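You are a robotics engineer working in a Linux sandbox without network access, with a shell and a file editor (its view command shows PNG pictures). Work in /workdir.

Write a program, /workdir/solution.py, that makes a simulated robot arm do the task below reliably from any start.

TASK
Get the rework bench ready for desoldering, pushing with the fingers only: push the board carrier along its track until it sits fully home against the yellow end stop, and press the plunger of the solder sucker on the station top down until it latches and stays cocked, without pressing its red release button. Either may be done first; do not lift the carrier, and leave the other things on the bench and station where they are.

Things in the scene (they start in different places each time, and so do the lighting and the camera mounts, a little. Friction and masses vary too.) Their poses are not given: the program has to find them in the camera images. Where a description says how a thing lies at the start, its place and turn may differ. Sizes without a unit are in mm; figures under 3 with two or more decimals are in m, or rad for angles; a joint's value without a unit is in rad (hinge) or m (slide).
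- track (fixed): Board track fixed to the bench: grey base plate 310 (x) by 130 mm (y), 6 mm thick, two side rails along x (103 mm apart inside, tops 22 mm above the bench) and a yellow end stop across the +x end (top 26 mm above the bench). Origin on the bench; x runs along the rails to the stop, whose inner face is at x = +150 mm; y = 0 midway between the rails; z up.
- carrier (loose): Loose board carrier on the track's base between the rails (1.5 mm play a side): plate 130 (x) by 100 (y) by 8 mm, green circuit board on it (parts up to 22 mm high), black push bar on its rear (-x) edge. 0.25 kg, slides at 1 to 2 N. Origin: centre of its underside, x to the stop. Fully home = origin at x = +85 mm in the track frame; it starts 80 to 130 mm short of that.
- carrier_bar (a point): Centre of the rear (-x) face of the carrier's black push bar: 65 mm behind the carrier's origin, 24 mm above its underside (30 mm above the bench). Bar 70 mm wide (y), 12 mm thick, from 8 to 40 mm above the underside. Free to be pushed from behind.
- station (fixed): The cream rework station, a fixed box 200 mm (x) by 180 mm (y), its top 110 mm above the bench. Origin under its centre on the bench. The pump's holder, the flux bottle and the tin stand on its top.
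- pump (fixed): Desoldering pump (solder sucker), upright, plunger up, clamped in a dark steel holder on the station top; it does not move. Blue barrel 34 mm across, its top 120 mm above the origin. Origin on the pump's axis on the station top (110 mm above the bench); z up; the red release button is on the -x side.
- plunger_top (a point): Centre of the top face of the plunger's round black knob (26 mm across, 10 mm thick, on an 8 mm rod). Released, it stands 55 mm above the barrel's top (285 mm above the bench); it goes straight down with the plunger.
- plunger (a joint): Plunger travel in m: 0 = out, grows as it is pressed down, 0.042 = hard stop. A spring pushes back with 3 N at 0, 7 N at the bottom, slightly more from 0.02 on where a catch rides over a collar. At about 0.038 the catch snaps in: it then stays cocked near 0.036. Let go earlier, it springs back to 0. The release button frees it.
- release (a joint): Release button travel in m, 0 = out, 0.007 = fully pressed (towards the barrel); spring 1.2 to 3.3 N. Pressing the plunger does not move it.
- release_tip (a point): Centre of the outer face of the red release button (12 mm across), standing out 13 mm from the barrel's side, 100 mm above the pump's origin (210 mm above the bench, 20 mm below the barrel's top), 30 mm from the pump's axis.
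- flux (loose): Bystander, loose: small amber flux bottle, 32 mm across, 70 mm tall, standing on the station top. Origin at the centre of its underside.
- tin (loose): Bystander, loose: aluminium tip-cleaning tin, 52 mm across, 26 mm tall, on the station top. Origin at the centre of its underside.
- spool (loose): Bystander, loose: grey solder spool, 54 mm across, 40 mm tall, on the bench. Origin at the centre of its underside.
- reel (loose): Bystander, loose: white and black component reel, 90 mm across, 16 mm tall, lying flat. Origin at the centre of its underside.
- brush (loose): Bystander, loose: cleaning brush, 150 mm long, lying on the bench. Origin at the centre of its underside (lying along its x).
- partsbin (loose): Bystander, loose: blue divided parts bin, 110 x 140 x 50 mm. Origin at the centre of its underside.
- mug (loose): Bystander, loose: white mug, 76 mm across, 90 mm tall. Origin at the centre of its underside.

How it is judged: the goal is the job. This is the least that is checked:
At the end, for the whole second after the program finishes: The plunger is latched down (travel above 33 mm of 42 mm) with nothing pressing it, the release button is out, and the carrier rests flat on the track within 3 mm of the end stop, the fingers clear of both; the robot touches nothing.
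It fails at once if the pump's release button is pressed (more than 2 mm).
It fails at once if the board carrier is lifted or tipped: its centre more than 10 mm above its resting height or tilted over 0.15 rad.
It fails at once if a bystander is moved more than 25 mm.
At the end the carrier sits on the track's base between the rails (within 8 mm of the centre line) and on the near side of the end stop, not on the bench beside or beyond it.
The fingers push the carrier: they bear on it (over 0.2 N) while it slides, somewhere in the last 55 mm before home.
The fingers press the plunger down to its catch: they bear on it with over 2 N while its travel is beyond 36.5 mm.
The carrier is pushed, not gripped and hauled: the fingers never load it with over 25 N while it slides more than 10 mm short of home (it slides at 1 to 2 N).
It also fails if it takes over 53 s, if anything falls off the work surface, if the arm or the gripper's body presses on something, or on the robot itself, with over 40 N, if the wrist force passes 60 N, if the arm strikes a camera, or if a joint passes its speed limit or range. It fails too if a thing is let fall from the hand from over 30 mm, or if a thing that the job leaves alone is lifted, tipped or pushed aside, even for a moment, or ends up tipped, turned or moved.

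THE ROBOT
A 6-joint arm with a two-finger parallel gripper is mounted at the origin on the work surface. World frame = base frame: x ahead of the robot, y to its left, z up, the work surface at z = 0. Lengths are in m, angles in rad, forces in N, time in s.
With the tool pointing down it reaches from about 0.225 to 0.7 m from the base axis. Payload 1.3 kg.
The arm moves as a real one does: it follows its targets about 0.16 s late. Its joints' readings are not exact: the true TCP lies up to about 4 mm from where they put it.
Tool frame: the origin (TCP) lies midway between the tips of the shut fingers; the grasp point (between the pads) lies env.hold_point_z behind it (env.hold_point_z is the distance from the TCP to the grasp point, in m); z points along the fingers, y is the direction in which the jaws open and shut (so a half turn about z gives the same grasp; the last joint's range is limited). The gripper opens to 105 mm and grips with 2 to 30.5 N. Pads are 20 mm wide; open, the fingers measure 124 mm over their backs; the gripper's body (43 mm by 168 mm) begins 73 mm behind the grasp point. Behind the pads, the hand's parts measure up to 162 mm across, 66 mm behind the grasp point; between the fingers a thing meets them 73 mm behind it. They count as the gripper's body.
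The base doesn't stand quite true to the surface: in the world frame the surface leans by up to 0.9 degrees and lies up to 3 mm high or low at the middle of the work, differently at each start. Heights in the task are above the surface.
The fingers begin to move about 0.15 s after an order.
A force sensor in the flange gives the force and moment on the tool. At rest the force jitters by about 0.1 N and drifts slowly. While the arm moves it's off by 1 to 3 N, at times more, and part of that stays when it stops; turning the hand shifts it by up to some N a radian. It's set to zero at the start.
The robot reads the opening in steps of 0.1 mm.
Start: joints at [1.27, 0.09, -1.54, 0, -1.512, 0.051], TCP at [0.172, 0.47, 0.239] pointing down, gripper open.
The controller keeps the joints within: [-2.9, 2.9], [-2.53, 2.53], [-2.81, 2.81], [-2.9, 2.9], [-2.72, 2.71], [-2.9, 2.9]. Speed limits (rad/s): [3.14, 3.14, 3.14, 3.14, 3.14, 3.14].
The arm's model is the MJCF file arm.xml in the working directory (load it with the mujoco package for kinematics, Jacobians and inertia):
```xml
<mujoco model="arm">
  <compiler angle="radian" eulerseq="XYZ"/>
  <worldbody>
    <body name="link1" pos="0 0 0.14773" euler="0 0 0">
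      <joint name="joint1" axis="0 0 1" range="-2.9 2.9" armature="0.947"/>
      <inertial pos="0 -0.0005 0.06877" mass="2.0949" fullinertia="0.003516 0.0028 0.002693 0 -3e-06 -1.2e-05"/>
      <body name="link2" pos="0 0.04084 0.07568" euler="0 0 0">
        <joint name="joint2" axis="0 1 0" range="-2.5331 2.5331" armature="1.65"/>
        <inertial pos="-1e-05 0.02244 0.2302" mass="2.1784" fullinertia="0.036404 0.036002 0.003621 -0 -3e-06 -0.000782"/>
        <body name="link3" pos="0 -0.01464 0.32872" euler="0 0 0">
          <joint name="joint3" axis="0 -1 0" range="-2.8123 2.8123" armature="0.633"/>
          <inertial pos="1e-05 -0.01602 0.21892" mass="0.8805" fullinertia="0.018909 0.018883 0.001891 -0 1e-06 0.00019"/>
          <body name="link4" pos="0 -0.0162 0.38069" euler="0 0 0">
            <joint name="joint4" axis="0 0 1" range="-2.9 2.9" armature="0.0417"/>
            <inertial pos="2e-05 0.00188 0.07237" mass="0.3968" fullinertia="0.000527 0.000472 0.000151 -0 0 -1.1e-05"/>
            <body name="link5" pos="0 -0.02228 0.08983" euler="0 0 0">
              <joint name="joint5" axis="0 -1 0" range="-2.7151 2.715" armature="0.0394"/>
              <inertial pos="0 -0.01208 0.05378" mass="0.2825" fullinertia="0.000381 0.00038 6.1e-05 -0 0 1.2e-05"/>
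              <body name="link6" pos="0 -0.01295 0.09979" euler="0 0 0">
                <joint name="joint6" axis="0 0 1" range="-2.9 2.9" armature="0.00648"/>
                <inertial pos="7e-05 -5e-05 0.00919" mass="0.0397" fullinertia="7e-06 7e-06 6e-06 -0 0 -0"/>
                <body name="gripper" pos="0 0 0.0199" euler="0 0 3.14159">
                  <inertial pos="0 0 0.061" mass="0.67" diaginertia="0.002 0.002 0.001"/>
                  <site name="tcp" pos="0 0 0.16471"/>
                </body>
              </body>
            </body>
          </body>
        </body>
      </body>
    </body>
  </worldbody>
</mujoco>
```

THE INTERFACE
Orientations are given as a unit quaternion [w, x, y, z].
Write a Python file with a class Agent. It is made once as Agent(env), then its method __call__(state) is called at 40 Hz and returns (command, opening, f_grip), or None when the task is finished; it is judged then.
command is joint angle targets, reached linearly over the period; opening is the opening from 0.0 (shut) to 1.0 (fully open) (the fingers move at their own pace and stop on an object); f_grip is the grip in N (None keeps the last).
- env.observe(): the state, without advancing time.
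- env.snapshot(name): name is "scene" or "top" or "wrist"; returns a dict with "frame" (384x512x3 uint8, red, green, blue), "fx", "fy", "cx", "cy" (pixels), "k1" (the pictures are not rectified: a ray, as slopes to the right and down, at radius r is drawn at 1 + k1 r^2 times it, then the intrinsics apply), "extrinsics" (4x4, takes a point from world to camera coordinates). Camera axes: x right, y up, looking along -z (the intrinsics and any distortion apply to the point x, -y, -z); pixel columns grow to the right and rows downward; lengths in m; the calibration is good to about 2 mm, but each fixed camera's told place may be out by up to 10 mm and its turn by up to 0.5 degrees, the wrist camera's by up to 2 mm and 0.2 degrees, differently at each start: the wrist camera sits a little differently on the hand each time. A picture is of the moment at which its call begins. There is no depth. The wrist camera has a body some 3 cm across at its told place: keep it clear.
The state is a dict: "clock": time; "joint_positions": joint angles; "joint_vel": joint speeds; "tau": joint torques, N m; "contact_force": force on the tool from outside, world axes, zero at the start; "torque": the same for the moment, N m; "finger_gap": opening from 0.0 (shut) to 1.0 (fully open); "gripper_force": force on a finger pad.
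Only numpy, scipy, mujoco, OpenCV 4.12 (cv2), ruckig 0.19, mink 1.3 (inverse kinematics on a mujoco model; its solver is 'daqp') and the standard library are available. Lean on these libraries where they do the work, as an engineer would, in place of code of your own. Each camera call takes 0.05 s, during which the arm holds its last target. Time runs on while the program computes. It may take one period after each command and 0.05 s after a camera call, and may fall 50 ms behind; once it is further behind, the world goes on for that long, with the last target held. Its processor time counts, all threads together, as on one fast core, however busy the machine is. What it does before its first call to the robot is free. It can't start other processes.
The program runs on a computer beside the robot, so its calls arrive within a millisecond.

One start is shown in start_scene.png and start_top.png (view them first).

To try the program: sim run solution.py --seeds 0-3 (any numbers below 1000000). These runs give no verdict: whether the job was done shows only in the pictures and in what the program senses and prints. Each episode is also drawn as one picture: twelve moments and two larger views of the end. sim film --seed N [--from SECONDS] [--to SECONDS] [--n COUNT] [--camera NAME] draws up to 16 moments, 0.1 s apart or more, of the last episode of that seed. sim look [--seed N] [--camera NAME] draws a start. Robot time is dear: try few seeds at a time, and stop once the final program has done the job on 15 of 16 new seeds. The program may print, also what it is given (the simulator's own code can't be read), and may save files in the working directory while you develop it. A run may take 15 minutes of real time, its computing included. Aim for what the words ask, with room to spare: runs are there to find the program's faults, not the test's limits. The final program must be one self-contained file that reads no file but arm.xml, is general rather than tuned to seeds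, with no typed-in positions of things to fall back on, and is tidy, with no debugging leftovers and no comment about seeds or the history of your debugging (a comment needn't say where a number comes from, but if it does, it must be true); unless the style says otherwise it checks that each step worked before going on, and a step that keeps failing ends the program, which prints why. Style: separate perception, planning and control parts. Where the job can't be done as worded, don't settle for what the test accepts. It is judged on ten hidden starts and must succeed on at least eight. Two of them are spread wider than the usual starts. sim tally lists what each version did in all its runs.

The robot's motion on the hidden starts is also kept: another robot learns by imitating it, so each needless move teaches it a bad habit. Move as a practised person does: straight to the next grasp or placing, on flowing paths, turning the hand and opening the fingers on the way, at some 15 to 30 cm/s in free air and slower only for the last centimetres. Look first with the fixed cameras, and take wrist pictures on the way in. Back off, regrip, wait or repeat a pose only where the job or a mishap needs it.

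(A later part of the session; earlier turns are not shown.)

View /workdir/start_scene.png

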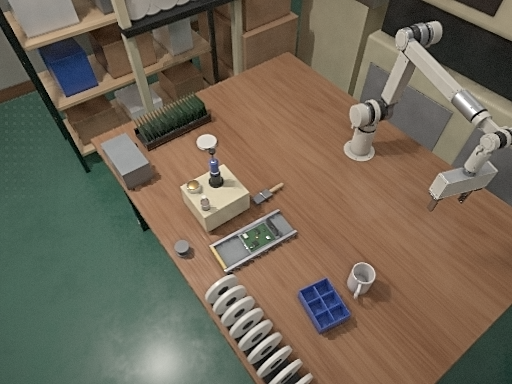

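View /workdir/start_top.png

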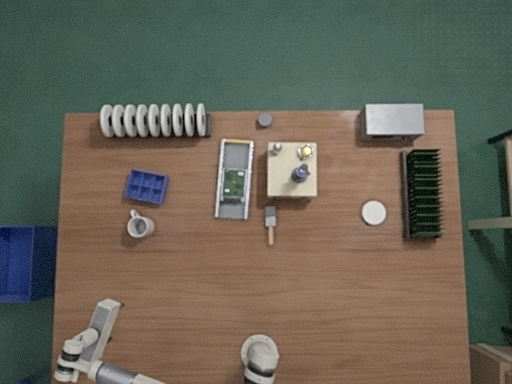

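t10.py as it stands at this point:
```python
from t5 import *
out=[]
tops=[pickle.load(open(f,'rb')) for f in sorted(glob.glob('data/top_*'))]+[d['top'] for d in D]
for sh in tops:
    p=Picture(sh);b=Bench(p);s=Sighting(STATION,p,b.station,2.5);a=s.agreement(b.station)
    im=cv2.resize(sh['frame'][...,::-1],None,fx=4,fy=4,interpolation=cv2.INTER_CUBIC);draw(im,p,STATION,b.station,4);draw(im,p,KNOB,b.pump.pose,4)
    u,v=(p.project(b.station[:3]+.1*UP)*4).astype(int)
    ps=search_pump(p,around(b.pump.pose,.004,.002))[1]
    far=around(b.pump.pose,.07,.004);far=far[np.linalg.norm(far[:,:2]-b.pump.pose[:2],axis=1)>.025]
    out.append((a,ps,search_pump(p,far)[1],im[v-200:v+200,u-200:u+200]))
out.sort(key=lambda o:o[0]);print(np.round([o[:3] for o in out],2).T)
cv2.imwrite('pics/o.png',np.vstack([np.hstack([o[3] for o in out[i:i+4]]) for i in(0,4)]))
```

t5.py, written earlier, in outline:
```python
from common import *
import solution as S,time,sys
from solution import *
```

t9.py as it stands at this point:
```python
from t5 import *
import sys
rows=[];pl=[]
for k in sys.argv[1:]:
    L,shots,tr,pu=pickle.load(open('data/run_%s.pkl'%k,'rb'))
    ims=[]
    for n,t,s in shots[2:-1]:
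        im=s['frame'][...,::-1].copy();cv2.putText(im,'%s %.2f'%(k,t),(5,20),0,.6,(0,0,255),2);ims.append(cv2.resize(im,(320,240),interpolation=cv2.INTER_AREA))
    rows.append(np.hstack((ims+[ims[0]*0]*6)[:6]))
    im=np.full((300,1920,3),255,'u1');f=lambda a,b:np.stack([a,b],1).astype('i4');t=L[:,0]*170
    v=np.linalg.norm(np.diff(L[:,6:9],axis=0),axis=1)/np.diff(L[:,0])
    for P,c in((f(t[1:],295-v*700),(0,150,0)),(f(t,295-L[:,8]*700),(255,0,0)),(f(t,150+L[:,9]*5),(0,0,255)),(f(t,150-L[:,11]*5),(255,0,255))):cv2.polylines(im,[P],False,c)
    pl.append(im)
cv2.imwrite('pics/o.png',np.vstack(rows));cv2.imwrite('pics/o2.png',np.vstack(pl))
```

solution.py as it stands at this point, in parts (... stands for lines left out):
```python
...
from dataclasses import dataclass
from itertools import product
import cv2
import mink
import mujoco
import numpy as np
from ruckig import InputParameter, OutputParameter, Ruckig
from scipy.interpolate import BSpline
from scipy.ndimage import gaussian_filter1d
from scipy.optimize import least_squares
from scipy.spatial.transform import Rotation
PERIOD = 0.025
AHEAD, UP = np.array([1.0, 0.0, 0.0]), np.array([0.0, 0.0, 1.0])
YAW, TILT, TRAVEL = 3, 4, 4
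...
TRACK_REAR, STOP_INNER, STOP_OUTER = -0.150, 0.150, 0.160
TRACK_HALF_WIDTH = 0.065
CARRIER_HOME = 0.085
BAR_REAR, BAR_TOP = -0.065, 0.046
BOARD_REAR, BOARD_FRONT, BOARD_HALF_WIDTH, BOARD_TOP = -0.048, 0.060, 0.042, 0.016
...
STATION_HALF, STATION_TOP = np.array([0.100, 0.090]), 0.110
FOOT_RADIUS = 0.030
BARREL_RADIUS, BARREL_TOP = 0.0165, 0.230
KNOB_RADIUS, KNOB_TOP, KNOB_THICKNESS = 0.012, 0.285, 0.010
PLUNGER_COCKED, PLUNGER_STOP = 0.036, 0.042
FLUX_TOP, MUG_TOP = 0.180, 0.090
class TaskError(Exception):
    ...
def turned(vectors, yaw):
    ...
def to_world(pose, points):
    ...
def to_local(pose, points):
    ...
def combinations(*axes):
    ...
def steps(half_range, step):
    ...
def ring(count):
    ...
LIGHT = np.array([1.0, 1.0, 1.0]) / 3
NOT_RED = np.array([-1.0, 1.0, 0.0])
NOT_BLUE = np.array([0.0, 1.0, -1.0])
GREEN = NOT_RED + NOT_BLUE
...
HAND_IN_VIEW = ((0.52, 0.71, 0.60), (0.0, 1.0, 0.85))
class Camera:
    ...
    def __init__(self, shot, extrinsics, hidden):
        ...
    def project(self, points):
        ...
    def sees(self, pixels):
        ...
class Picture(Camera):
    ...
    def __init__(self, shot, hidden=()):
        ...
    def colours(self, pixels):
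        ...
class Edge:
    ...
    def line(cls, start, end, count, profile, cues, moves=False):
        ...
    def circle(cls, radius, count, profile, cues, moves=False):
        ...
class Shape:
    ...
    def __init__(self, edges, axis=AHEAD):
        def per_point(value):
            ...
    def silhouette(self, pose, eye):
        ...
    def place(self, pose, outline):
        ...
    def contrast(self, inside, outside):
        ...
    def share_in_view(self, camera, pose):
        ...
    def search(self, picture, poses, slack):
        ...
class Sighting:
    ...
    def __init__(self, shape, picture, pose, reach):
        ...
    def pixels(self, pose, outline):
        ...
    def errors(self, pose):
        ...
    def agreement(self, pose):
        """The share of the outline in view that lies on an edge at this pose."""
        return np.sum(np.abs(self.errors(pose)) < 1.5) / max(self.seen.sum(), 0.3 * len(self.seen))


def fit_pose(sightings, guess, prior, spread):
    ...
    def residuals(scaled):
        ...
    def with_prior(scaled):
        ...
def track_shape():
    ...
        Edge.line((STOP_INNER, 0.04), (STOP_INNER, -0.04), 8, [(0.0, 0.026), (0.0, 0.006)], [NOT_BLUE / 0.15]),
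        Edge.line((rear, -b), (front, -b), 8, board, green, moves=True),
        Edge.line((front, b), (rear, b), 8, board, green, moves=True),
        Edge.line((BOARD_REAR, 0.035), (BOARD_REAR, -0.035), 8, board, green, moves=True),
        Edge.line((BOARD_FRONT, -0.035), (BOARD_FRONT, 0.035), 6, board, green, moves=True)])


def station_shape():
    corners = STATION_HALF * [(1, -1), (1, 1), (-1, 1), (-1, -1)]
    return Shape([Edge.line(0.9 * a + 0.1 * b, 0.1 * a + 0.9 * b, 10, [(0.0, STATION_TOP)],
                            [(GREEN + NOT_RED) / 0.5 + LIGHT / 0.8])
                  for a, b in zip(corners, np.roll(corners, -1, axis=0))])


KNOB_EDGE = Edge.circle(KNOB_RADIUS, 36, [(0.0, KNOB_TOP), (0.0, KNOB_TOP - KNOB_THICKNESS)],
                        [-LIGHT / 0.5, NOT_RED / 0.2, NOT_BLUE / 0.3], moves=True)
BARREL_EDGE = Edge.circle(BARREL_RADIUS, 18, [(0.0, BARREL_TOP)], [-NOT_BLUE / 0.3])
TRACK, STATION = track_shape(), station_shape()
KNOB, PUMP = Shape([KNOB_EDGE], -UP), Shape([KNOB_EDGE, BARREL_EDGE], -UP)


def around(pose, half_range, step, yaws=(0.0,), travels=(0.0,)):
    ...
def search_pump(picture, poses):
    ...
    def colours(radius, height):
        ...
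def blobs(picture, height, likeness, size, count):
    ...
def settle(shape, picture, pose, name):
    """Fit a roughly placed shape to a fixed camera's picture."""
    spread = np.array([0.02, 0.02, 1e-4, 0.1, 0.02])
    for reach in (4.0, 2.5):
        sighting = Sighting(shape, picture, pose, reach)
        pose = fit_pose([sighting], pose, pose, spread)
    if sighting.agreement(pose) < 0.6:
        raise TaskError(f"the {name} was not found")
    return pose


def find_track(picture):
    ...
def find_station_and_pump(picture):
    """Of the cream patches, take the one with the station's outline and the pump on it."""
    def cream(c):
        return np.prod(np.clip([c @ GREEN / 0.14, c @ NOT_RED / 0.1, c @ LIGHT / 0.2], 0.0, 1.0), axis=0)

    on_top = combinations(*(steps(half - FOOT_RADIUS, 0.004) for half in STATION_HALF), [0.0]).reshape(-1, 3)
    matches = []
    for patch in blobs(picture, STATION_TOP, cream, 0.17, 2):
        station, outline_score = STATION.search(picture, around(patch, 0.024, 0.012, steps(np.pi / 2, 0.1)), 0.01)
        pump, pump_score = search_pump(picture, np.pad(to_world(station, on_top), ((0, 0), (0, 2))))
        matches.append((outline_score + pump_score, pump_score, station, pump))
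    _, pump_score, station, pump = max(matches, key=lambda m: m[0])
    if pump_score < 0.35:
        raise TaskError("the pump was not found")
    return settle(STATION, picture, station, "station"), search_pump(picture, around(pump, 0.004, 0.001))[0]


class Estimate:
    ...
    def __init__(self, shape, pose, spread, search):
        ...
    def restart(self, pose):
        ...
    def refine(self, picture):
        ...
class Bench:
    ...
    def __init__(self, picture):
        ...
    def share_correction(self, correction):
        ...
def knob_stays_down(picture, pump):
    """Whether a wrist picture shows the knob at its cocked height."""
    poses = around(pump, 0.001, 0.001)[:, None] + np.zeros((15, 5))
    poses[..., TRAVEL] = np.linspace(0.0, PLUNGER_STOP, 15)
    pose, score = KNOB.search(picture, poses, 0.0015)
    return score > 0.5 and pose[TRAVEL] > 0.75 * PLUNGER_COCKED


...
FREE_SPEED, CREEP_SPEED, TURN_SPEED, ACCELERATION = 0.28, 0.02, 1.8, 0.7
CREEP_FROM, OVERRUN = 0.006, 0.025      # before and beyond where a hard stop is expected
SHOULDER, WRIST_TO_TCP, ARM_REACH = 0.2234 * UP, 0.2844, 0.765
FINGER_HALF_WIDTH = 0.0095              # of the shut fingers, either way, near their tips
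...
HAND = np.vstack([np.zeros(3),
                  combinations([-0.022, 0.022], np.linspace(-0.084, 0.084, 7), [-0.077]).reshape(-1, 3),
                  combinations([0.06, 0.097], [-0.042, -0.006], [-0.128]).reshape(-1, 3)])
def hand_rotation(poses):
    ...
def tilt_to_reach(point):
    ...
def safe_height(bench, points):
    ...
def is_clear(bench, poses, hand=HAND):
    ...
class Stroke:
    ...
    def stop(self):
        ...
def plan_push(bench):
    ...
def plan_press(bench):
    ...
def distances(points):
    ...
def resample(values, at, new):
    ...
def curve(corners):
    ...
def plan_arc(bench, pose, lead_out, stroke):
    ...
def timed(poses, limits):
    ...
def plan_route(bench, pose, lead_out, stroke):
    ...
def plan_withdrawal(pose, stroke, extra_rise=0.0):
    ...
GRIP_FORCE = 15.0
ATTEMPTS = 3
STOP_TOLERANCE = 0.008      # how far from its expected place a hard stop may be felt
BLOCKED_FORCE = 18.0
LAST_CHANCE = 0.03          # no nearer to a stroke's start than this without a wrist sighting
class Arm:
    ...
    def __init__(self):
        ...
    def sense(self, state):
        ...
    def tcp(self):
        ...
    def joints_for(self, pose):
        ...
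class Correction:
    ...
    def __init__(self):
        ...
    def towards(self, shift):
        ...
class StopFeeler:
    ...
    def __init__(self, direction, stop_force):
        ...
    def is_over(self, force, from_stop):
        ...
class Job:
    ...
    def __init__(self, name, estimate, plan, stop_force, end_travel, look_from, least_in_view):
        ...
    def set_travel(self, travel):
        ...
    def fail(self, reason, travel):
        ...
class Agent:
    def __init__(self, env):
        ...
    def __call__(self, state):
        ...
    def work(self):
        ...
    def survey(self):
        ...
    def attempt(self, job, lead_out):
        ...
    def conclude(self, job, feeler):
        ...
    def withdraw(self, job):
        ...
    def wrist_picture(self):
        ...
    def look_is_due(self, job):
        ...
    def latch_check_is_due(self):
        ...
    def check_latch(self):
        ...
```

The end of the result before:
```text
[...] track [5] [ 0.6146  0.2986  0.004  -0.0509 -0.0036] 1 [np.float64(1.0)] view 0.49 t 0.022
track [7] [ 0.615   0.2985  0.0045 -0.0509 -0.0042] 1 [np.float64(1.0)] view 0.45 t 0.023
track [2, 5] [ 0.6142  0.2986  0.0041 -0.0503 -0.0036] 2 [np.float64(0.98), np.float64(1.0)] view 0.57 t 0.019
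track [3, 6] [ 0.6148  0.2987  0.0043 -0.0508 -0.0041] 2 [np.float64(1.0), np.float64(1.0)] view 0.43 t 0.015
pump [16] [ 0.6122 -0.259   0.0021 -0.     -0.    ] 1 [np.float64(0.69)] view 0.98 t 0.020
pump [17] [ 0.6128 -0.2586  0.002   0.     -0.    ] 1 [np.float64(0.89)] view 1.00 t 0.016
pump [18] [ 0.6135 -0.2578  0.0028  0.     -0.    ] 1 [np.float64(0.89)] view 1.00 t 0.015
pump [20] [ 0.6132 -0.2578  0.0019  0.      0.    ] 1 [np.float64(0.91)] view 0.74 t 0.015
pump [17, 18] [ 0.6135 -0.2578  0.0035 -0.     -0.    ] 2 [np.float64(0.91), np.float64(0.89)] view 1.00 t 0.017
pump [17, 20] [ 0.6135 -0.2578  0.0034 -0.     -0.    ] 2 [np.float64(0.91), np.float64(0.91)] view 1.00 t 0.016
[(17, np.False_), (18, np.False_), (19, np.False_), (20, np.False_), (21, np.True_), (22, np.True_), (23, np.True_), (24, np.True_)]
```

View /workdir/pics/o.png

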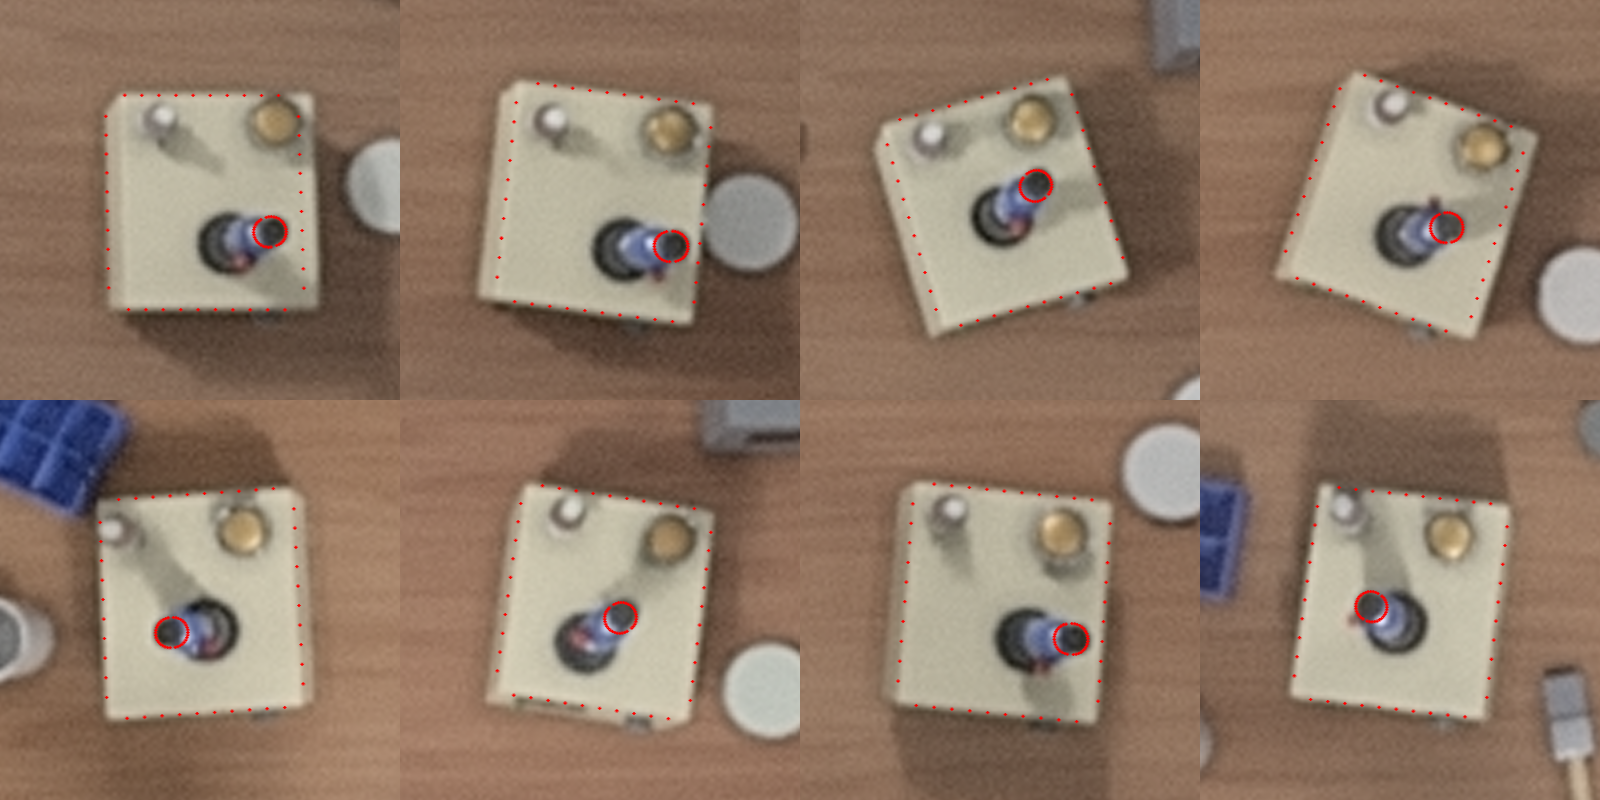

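```bash
cd /workdir; python - <<'E'
s=open('solution.py').read()
old=s[s.index("def station_shape"):s.index("KNOB_EDGE = ")]
new='''def station_shape():
    """The light decides whether a wall's top or its foot shows better, so both are listed."""
    corners = STATION_HALF * [(1, -1), (1, 1), (-1, 1), (-1, -1)]
    cream = [(GREEN + NOT_RED) / 0.5 + LIGHT / 0.8]
    return Shape([Edge.line(0.9 * a + 0.1 * b, 0.1 * a + 0.9 * b, 7, profile, cream)
                  for a, b in zip(corners, np.roll(corners, -1, axis=0))
                  for profile in ([(0.0, STATION_TOP)], [(0.0, STATION_TOP), (0.0, 0.0)])])


'''
s=s.replace(old,new).replace("around(patch, 0.024, 0.012, steps(np.pi / 2, 0.1)), 0.01)","around(patch, 0.024, 0.008, steps(np.pi / 2, 0.1)), 0.007)")
open('solution.py','w').write(s)
E
python t5.py | head -24 | cut -c1-150; python t10.py
```

View /workdir/pics/o.png

```text
[ 0.607   0.3125  0.     -0.0468 -0.0027] [ 0.6442 -0.265   0.     -0.1741  0.    ] [ 0.6033 -0.2415] 0.22 [np.float64(0.96), np.float64(0.75)] 0.71
[ 0.4847  0.2692  0.     -0.1667 -0.0151] [ 0.5755 -0.2974 -0.      0.0234  0.    ] [ 0.531 -0.301] 0.20 [np.float64(0.93), np.float64(0.84)] 0.7
[ 0.5292 -0.1949  0.      0.1077 -0.0418] [ 0.5229  0.0807  0.     -0.4824  0.    ] [0.5171 0.1018] 0.21 [np.float64(0.92), np.float64(1.0)] 0.74
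[ 0.5965 -0.0965  0.     -0.2246 -0.0108] [0.5351 0.3054 0.     0.0636 0.    ] [0.5065 0.3022] 0.21 [np.float64(0.96), np.float64(0.88)] 0.72
[ 0.5965 -0.1329  0.     -0.1672 -0.0042] [ 0.5707  0.1652 -0.      0.1167  0.    ] [0.5407 0.1845] 0.21 [np.float64(0.94), np.float64(1.0)] 0.7
[ 0.499  -0.1584  0.     -0.076   0.0058] [ 0.6847  0.1025  0.     -0.4287  0.    ] [0.6373 0.0948] 0.22 [np.float64(0.87), np.float64(0.98)] 0.64
[ 0.496   0.3033  0.     -0.2348  0.0048] [ 0.6675 -0.2345 -0.      0.2566  0.    ] [ 0.6482 -0.2303] 0.22 [np.float64(0.92), np.float64(0.79)] 0.77
[ 0.5471  0.2459  0.      0.1695 -0.0222] [ 0.5524 -0.2311  0.     -0.4962  0.    ] [ 0.5162 -0.2267] 0.21 [np.float64(0.94), np.float64(0.88)] 0.72
[ 0.6001 -0.2139  0.     -0.0677 -0.033 ] [0.6074 0.1618 0.     0.1202 0.    ] [0.5788 0.1429] 0.21 [np.float64(0.94), np.float64(1.0)] 0.7
[ 0.5248 -0.1568  0.      0.1645 -0.0063] [ 0.5975  0.2416  0.     -0.0303  0.    ] [0.583 0.258] 0.22 [np.float64(0.93), np.float64(0.84)] 0.63
[ 0.5321  0.2547  0.      0.2067 -0.0018] [ 0.5116 -0.299  -0.     -0.3655  0.    ] [ 0.4825 -0.2845] 0.21 [np.float64(0.96), np.float64(0.88)] 0.67
[ 0.547  -0.138   0.     -0.1763 -0.0299] [ 0.4152  0.2814 -0.      0.0645  0.    ] [0.3909 0.2716] 0.21 [np.float64(0.9), np.float64(0.89)] 0.72
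the station was not found
the station was not found
[ 0.5086 -0.1957  0.      0.1189 -0.0398] [ 0.5015  0.0758 -0.     -0.4748  0.    ] [0.4991 0.1043] 0.17 [np.float64(0.94), np.float64(0.79)] 0.53
[ 0.5864 -0.0771 -0.     -0.215  -0.0089] [ 0.5226  0.3144 -0.      0.0581  0.    ] [0.5003 0.3186] 0.19 [np.float64(0.99), np.float64(0.86)] 0.58
the pump was not found
[ 0.509  -0.1537  0.     -0.0679  0.0076] [ 0.6952  0.1065 -0.     -0.4289  0.    ] [0.6504 0.1032] 0.17 [np.float64(0.94), np.float64(0.93)] 0.53
the station was not found
the pump was not found
[ 0.6069 -0.2143 -0.     -0.063  -0.0313] [ 0.6159  0.1629 -0.      0.1189  0.    ] [0.5933 0.1497] 0.17 [np.float64(0.75), np.float64(0.84)] 0.42
[ 0.5271 -0.1484 -0.      0.175  -0.0035] [ 0.5989  0.2474 -0.     -0.0321  0.    ] [0.589 0.27 ] 0.18 [np.float64(0.98), np.float64(0.95)] 0.49
the pump was not found
[ 0.5553 -0.1423 -0.     -0.1685 -0.0284] [ 0.4253  0.2778 -0.      0.0656  0.    ] [0.4176 0.2826] 0.18 [np.float64(0.92), np.float64(0.88)] 0.48
[[0.75 0.75 0.79 0.8  0.84 0.84 0.84 0.86 0.86 0.88 0.88 0.88 0.88 0.88 0.88 0.88 0.89 0.89 0.89 0.89 0.91 0.91 0.96 0.98 1.   1.   1.   1.   1.   1.   1.
  1.   1.   1.   1.   1.  ]
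 [0.57 0.71 0.77 0.68 0.68 0.7  0.62 0.6  0.71 0.76 0.72 0.7  0.59 0.72 0.72 0.67 0.7  0.72 0.57 0.72 0.72 0.74 0.74 0.64 0.62 0.78 0.63 0.77 0.71 0.75 0.72
  0.67 0.7  0.74 0.7  0.7 ]
 [0.34 0.34 0.36 0.36 0.44 0.36 0.36 0.38 0.47 0.39 0.42 0.42 0.37 0.45 0.44 0.38 0.41 0.41 0.37 0.44 0.5  0.4  0.37 0.36 0.36 0.43 0.43 0.47 0.48 0.44 0.44
  0.44 0.44 0.42 0.4  0.41]]
```

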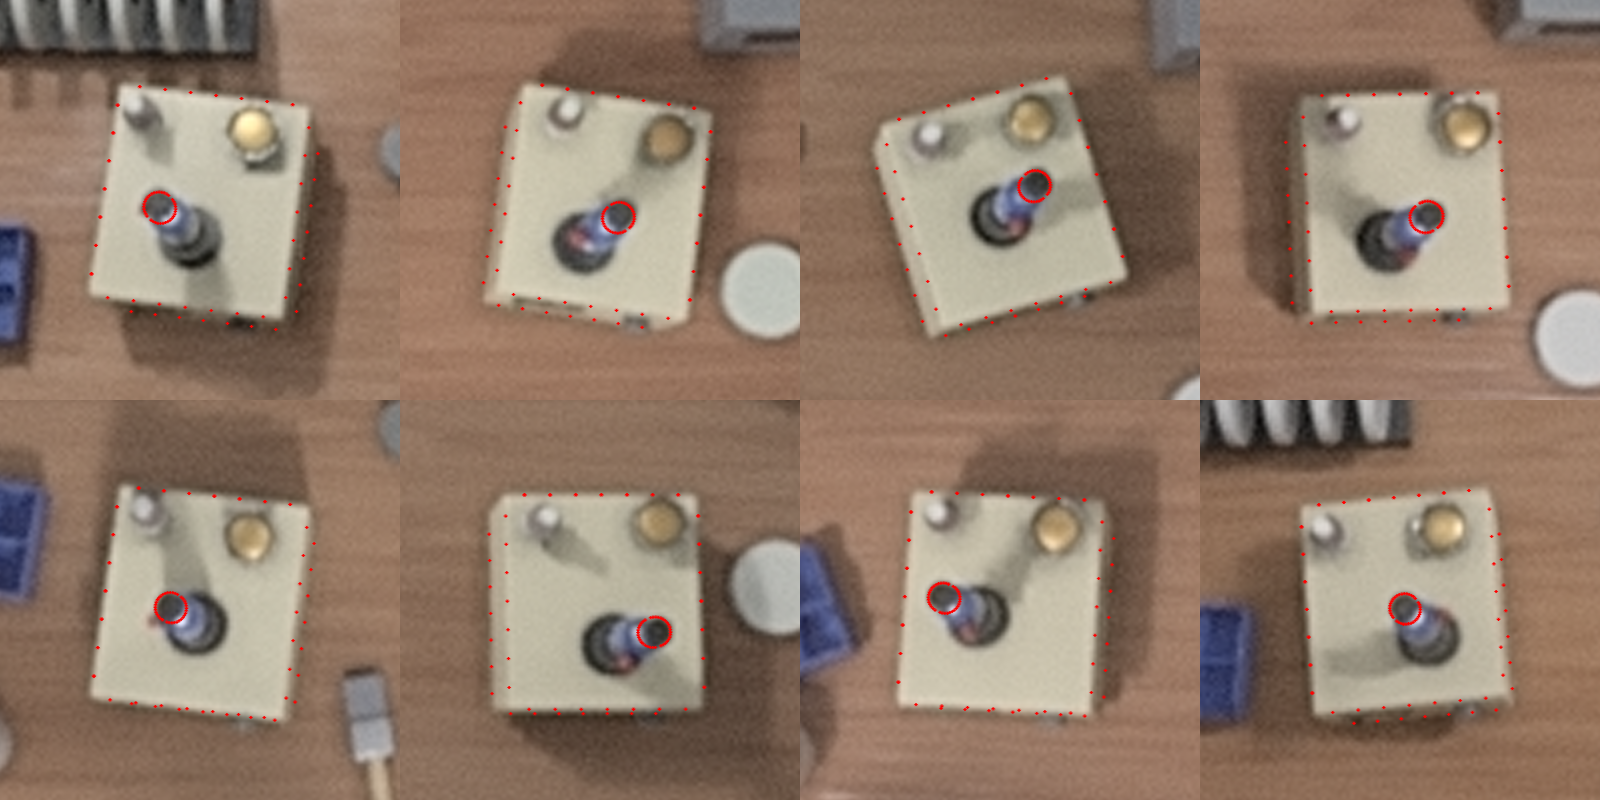

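```bash
cd /workdir; sed -i 's/agreement(pose) < 0.6:/agreement(pose) < 0.55:/' solution.py; cat solution.py wrap.txt > dev.py; sim run dev.py --seeds 22,103,104,105,108,116
```

```text
seed 22: ran (10.35 s, 0.05 s of it while the program computed)
  peaks (forces smoothed over 0.04 s; joint_speed as a share of its limit): {'wrist_N': 16.66, 'joint_speed': 0.2}
  printed:
     look T t=1.48 ok [0.9 2.6 1.9 2.4 2.6] agree [0.93] cpu 0.020
     look T t=1.88 ok [ 0.4 -0.   0.2 -1.7 -1.9] agree [0.8, 1.0] cpu 0.020
     stop t=3.92 [1.6 0.3 0.3] depth 1.7 load 7.6 None
     look P t=5.95 ok [ 3.1  0.   2.2 -0.  -0. ] agree [0.87] cpu 0.016
     look P t=6.38 ok [ 0.5  0.3  0.4  0.  -0. ] agree [0.85, 0.89] cpu 0.018
     stop t=7.97 [ 0.5 -0.2 -0. ] depth 0.0 load 10.8 None
     latch t=8.90 36.0 0.88
    The carrier is home and the plunger is cocked.
     key 582_-248 track [584.8 204.8   2.1 164.3  85. ] pump [ 555.8 -231.7    2.6    0.    36. ]
seed 103: ran (9.6 s, 0.07 s of it while the program computed)
  peaks (forces smoothed over 0.04 s; joint_speed as a share of its limit): {'wrist_N': 16.53, 'joint_speed': 0.4}
  printed:
     look T t=1.07 ok [ -2.1 -19.6  -1.5 -14.    2. ] agree [0.98] cpu 0.020
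     look T t=1.45 ok [ 0.5  1.2  1.7 -3.1 -2.3] agree [0.93, 1.0] cpu 0.017
     stop t=3.25 [ 1.5 -0.  -0.1] depth 1.5 load 7.2 None
     look P t=5.12 ok [-2.7  0.  -0.1  0.  -0. ] agree [0.85] cpu 0.015
     look P t=5.53 ok [ 0.3  0.2  0.2  0.  -0. ] agree [0.8, 0.91] cpu 0.014
     stop t=7.22 [ 1.1  0.  -0.8] depth 0.8 load 12.5 None
     latch t=8.15 36.0 0.69
    The carrier is home and the plunger is cocked.
     key 526_-107 track [4.391e+02 2.555e+02 2.000e-01 6.940e+01 8.500e+01] pump [ 4.962e+02 -1.109e+02  1.000e-01  0.000e+00  3.600e+01]
seed 104: ran (10.22 s, 0.07 s of it while the program computed)
  peaks (forces smoothed over 0.04 s; joint_speed as a share of its limit): {'wrist_N': 17.62, 'joint_speed': 0.28}
  printed:
     look P t=2.17 ok [ 9.6 -4.6  3.7 -0.  -0. ] agree [0.93] cpu 0.016
     look P t=2.55 ok [0.1 0.5 0.4 0.  0. ] agree [0.93, 0.87] cpu 0.020
     stop t=4.15 [ 0.3  0.7 -1.4] depth 1.4 load 10.0 None
     latch t=4.97 33.0 0.91
     look T t=5.53 ok [  0.    0.1   5.8 -16.3   0. ] agree [0.66] cpu 0.023
     look T t=5.95 ok [ 1.7 -1.5 -2.7  2.4 -0.8] agree [0.64, 0.94] cpu 0.020
     stop t=7.83 [ 0.7 -0.5  0.2] depth 0.8 load 8.7 None
    The carrier is home and the plunger is cocked.
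     key 634_106 track [ 583.  -133.7    3.1  -49.6   85. ] pump [608.5  86.4   4.1   0.   36. ]
seed 105: ran (10.85 s, 0.07 s of it while the program computed)
  peaks (forces smoothed over 0.04 s; joint_speed as a share of its limit): {'wrist_N': 16.4, 'joint_speed': 0.27}
  printed:
     look P t=2.02 ok [ -6.7 -16.7   0.2  -0.   -0. ] agree [0.78] cpu 0.018
     look P t=2.42 ok [-2.1  3.7  6.  -0.  -0. ] agree [0.65, 0.83] cpu 0.016
     stop t=4.05 [ 1.  -0.9  0.3] depth -0.3 load 11.2 None
     latch t=4.75 30.0 0.91
     look T t=5.88 ok [-2.2 -4.3  5.9 -2.6  1.1] agree [0.98] cpu 0.022
     look T t=6.30 ok [ 0.2 -0.4 -0.2  1.9  0.3] agree [0.98, 1.0] cpu 0.012
     stop t=8.45 [ 0.4 -0.1  0.3] depth 0.4 load 8.5 None
    The carrier is home and the plunger is cocked.
     key 677_222 track [ 596.1 -150.4    5.7   15.1   85. ] pump [641.4 233.4   6.2  -0.   36. ]
seed 108: ran (10.52 s, 0.05 s of it while the program computed)
  peaks (forces smoothed over 0.04 s; joint_speed as a share of its limit): {'wrist_N': 15.85, 'joint_speed': 0.2}
  printed:
     look P t=1.60 ok [-1.3  4.1  3.2  0.  -0. ] agree [0.83] cpu 0.016
     look P t=2.02 ok [ 0.1  1.4  1.2 -0.  -0. ] agree [0.83, 0.76] cpu 0.024
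     stop t=3.52 [1.  0.8 0.2] depth -0.2 load 12.1 None
     latch t=4.25 36.0 0.87
     look T t=5.53 ok [  2.1  -0.5   3.5 -13.9   0.5] agree [0.96] cpu 0.020
     look T t=5.92 ok [ 0.4 -0.1  0.1 -1.  -0.2] agree [0.98, 0.98] cpu 0.016
     stop t=8.12 [ 1.2 -0.3  0.5] depth 1.1 load 8.1 None
    The carrier is home and the plunger is cocked.
     key 499_175 track [ 677.2 -246.2    3.6  184.6   85. ] pump [470.  186.4   4.4  -0.   36. ]
seed 116: ran (9.55 s, 0.05 s of it while the program computed)
  peaks (forces smoothed over 0.04 s; joint_speed as a share of its limit): {'wrist_N': 19.09, 'joint_speed': 0.18}
  printed:
     look P t=1.32 FAIL [0. 0. 0. 0. 0.] agree [] cpu 0.012
     look P t=1.48 ok [ 5.  -7.9  2.1 -0.  -0. ] agree [0.7] cpu 0.016
     look P t=1.77 ok [-0.1  0.8  0.6  0.  -0. ] agree [0.65, 0.56] cpu 0.020
     stop t=3.17 [0.6 0.8 2.7] depth -2.7 load 11.4 None
     latch t=3.88 36.0 0.92
     look T t=5.12 ok [  5.7  -3.3   4.8 -13.2   0.2] agree [0.98] cpu 0.020
     look T t=5.50 ok [ 0.8 -0.1 -0.5  0.1 -0.2] agree [0.98, 1.0] cpu 0.016
     stop t=7.15 [-2.4 -1.8  1.3] depth -2.5 load 9.1 None
    The carrier is home and the plunger is cocked.
     key 508_328 track [ 661.5 -125.8    4.3   10.1   85. ] pump [475.8 311.8   2.7   0.   36. ]
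seed 22 drawn, picture: /workdir/pics/film_47_22.png
seed 103 drawn, picture: /workdir/pics/film_47_103.png
seed 104 drawn, picture: /workdir/pics/film_47_104.png
seed 105 drawn, picture: /workdir/pics/film_47_105.png
seed 108 drawn, picture: /workdir/pics/film_47_108.png
seed 116 drawn, picture: /workdir/pics/film_47_116.png
6 run
```

```bash
cd /workdir; cat > t11.py <<'E'
from t5 import *
import sys
ims=[]
for k in sys.argv[1:]:
    L,shots,tr,pu=pickle.load(open('data/run_%s.pkl'%k,'rb'));pu=pu.copy();pu[4]=0
    for n,t,s in shots[2:-1]:
        p=Picture(s,HAND_IN_VIEW)
        if np.linalg.norm(p.eye[:2]-pu[:2])>.25 or p.eye[2]<.4: continue
        im=cv2.resize(s['frame'][...,::-1],None,fx=3,fy=3,interpolation=cv2.INTER_CUBIC);draw(im,p,PUMP,pu,3)
        im=cv2.copyMakeBorder(im,200,200,200,200,0);u,v=(p.project(pu[:3]+.25*UP)*3+200).astype(int)
        c=im[v-160:v+160,u-160:u+160].copy()
        if c.shape[:2]==(320,320): cv2.putText(c,'%s %.2f'%(k,t),(5,20),0,.6,(0,0,255),2);ims.append(c)
ims+=[ims[0]*0]*(-len(ims)%6)
cv2.imwrite('pics/o.png',np.vstack([np.hstack(ims[i:i+6]) for i in range(0,len(ims),6)]))
E
python t11.py 508_328 677_222 526_-107 550_-269 499_175
```

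View /workdir/pics/o.png

View /workdir/pics/film_47_104.png

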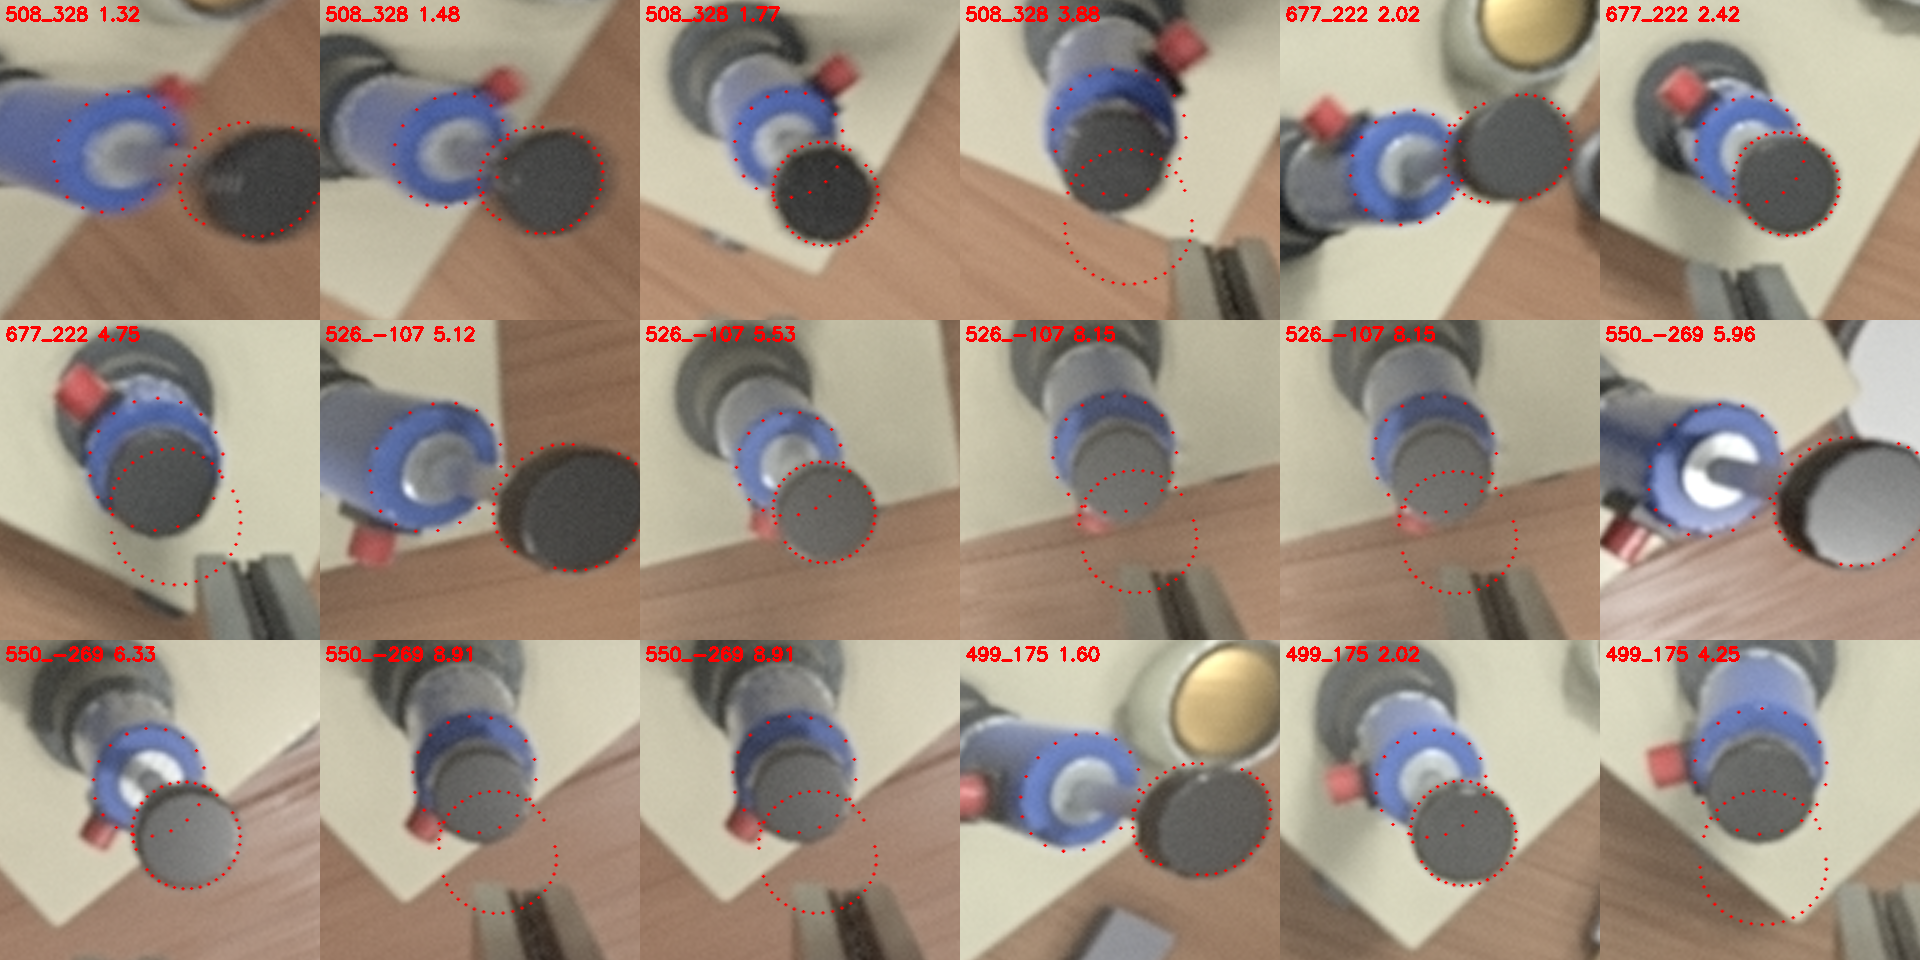

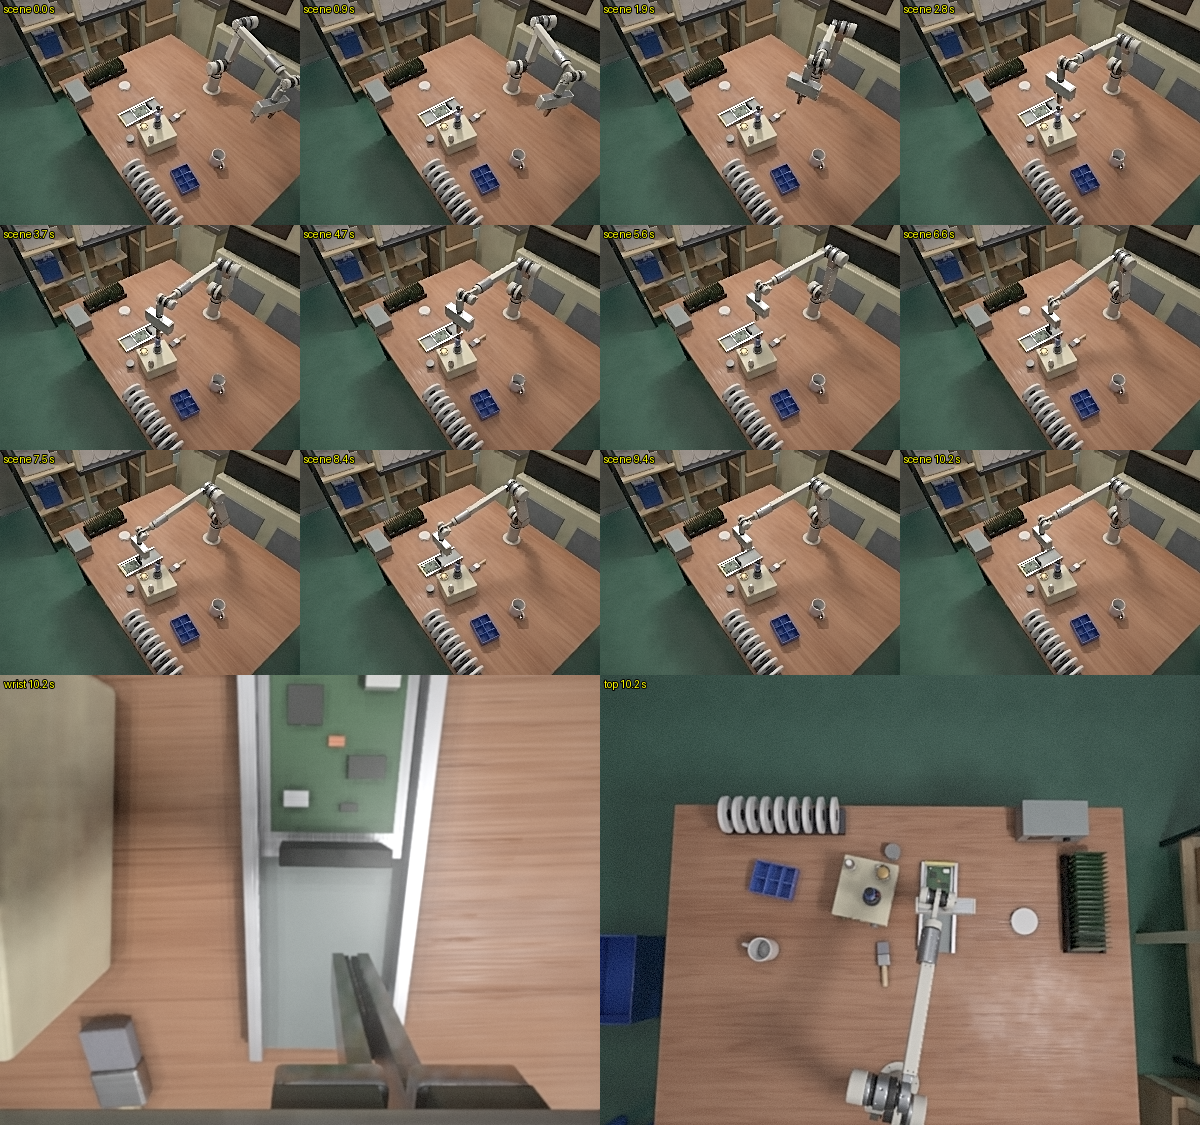

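```bash
cd /workdir; python - <<'E'
s=open('solution.py').read()
s=s.replace("np.abs(self.errors(pose)) < 1.5)","np.abs(self.errors(pose)) < 2.0)")
s=s.replace("return score > 0.5 and pose[TRAVEL] > 0.75 * PLUNGER_COCKED","return score > 0.5 and pose[TRAVEL] > 0.6 * PLUNGER_COCKED")
s=s.replace('"""Whether a wrist picture shows the knob at its cocked height."""','"""Whether a wrist picture shows the knob down: left alone, it is either cocked or right out."""')
s=s.replace("""    return score > 0.5 and pose[TRAVEL]""","""    return score > 0.45 and pose[TRAVEL]""")
open('solution.py','w').write(s)
E
cat > t12.py <<'E'
from t5 import *
rng=np.random.default_rng(0);R={}
for f in glob.glob('data/run_*'):
    L,shots,tr,pu=pickle.load(open(f,'rb'));b=Bench(Picture(shots[1][2]));pu=pu.copy();pu[4]=0;tr=tr.copy();tr[4]=b.track.pose[4]
    W=[x for x in shots[2:-2]];seen={'T':0,'P':0}
    for n,t,s in W:
        p=Picture(s,HAND_IN_VIEW)
        nm='P' if np.linalg.norm(p.eye[:2]-pu[:2])<.25 and p.eye[2]>.43 else 'T'
        seen[nm]+=1
        if seen[nm]>1: continue
        e,true=(b.pump,pu) if nm=='P' else (b.track,tr)
        for r in (.015,.03,.08):
          for k in range(6):
            a=rng.uniform(0,6.28);e.restart(true*[1,1,0,1,1]+[r*np.cos(a),r*np.sin(a),0,rng.normal()*.01*(nm=='T'),rng.normal()*.003*(nm=='T')]);e.refine(p)
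            err=np.linalg.norm((e.pose-true)[:3])
            R.setdefault((nm,r),[]).append('miss' if not e.sightings else 'good' if err<.009 else 'BAD')
for k,v in sorted(R.items()):print(k,{x:v.count(x) for x in set(v)})
E
python t12.py
cat solution.py wrap.txt > inj.py; cat >> inj.py <<'E'
_o2=StopFeeler.is_over; hit=set()
def inj(s,f,d):
    r=_o2(s,f,d); k=s.stop_force
    if k not in hit and s.depths[-1]>(-.018 if k>8 else -.05):
        hit.add(k); s.fault=None if k>8 else 'injected block'; print(' INJECT',k); return True
    return r
StopFeeler.is_over=inj
E
sim run inj.py --seeds 20,21
```

```text
('P', 0.015) {'good': 58, 'miss': 2}
('P', 0.03) {'good': 60}
('P', 0.08) {'miss': 59, 'BAD': 1}
('T', 0.015) {'good': 60}
('T', 0.03) {'good': 59, 'BAD': 1}
('T', 0.08) {'miss': 55, 'BAD': 5}
seed 20: ran (10.47 s, 0.05 s of it while the program computed)
  peaks (forces smoothed over 0.04 s; joint_speed as a share of its limit): {'wrist_N': 42.56, 'joint_speed': 0.21}
  printed:
     look T t=1.32 ok [ 2.6 10.3  2.5 -8.1 -0.2] agree [1.0] cpu 0.020
     look T t=1.73 ok [ 1.  -0.6 -1.2  1.3  0.3] agree [0.97, 1.0] cpu 0.020
     INJECT 5.5
    Pushing the carrier, attempt 1: injected block
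     look T t=4.17 ok [14.9  4.8  3.1 -0.5  0.3] agree [0.91] cpu 0.020
     look T t=4.47 ok [ 0.1 -0.   0.2 -0.7 -0. ] agree [0.91, 0.91] cpu 0.020
     stop t=5.70 [-14.9  -1.1   2.5] depth -14.8 load 22.5 blocked 15 mm short of the stop
    Pushing the carrier, attempt 2: blocked 15 mm short of the stop
     look T t=6.83 ok [ 1.4  0.5  0.5 -3.1  0. ] agree [0.92] cpu 0.020
     look T t=7.12 ok [ 0.  -0.  -0.1 -0.2 -0. ] agree [0.92, 0.92] cpu 0.020
     stop t=7.97 [-16.3  -1.5   3.4] depth -16.2 load 21.6 blocked 16 mm short of the stop
    Pushing the carrier, attempt 3: blocked 16 mm short of the stop
    Stopped: pushing the carrier failed 3 times.
     key 567_-255 track [527.5 221.5   5.  235.3  70.3] pump [ 533.9 -252.     0.     0.     0. ]
seed 21: ran (16.57 s, 0.05 s of it while the program computed)
  peaks (forces smoothed over 0.04 s; joint_speed as a share of its limit): {'wrist_N': 17.85, 'joint_speed': 0.22}
  printed:
     look P t=1.77 ok [ -6.3 -10.3   5.2  -0.   -0. ] agree [0.93] cpu 0.016
     look P t=2.17 ok [ 0.2  1.1  1.1  0.  -0. ] agree [0.93, 0.93] cpu 0.016
     INJECT 10.5
     latch t=3.67 0.0 0.86
    Pressing the plunger, attempt 1: the knob did not stay down
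     look T t=4.65 ok [-2.9  0.3 10.   0.5  1.8] agree [1.0] cpu 0.020
     look T t=5.05 ok [ 0.4 -0.8 -1.  -0.7 -0.3] agree [1.0, 1.0] cpu 0.020
     INJECT 5.5
    Pushing the carrier, attempt 1: injected block
     look P t=8.68 ok [ 2.7  2.9 -1.7 -0.  -0. ] agree [0.91] cpu 0.012
     look P t=9.07 ok [ 1.1 -1.3  1.7  0.  -0. ] agree [0.93, 0.91] cpu 0.020
     stop t=10.75 [ 0.1 -0.4 -0.7] depth 0.7 load 12.8 None
     latch t=11.53 36.0 0.95
     look T t=12.32 ok [-3.5 -0.9  1.3 -4.2  0. ] agree [0.78] cpu 0.020
     look T t=12.70 ok [-0.3 -0.6 -0.9  0.3 -0. ] agree [0.78, 0.73] cpu 0.012
     stop t=14.18 [-0.4 -0.5 -0.4] depth -0.3 load 8.1 None
    The carrier is home and the plunger is cocked.
     key 480_91 track [ 622.1 -225.9    9.3 -201.8   85. ] pump [451.3  93.6   6.2   0.   36. ]
seed 20 drawn, picture: /workdir/pics/film_49_20.png
seed 21 drawn, picture: /workdir/pics/film_49_21.png
2 run
```

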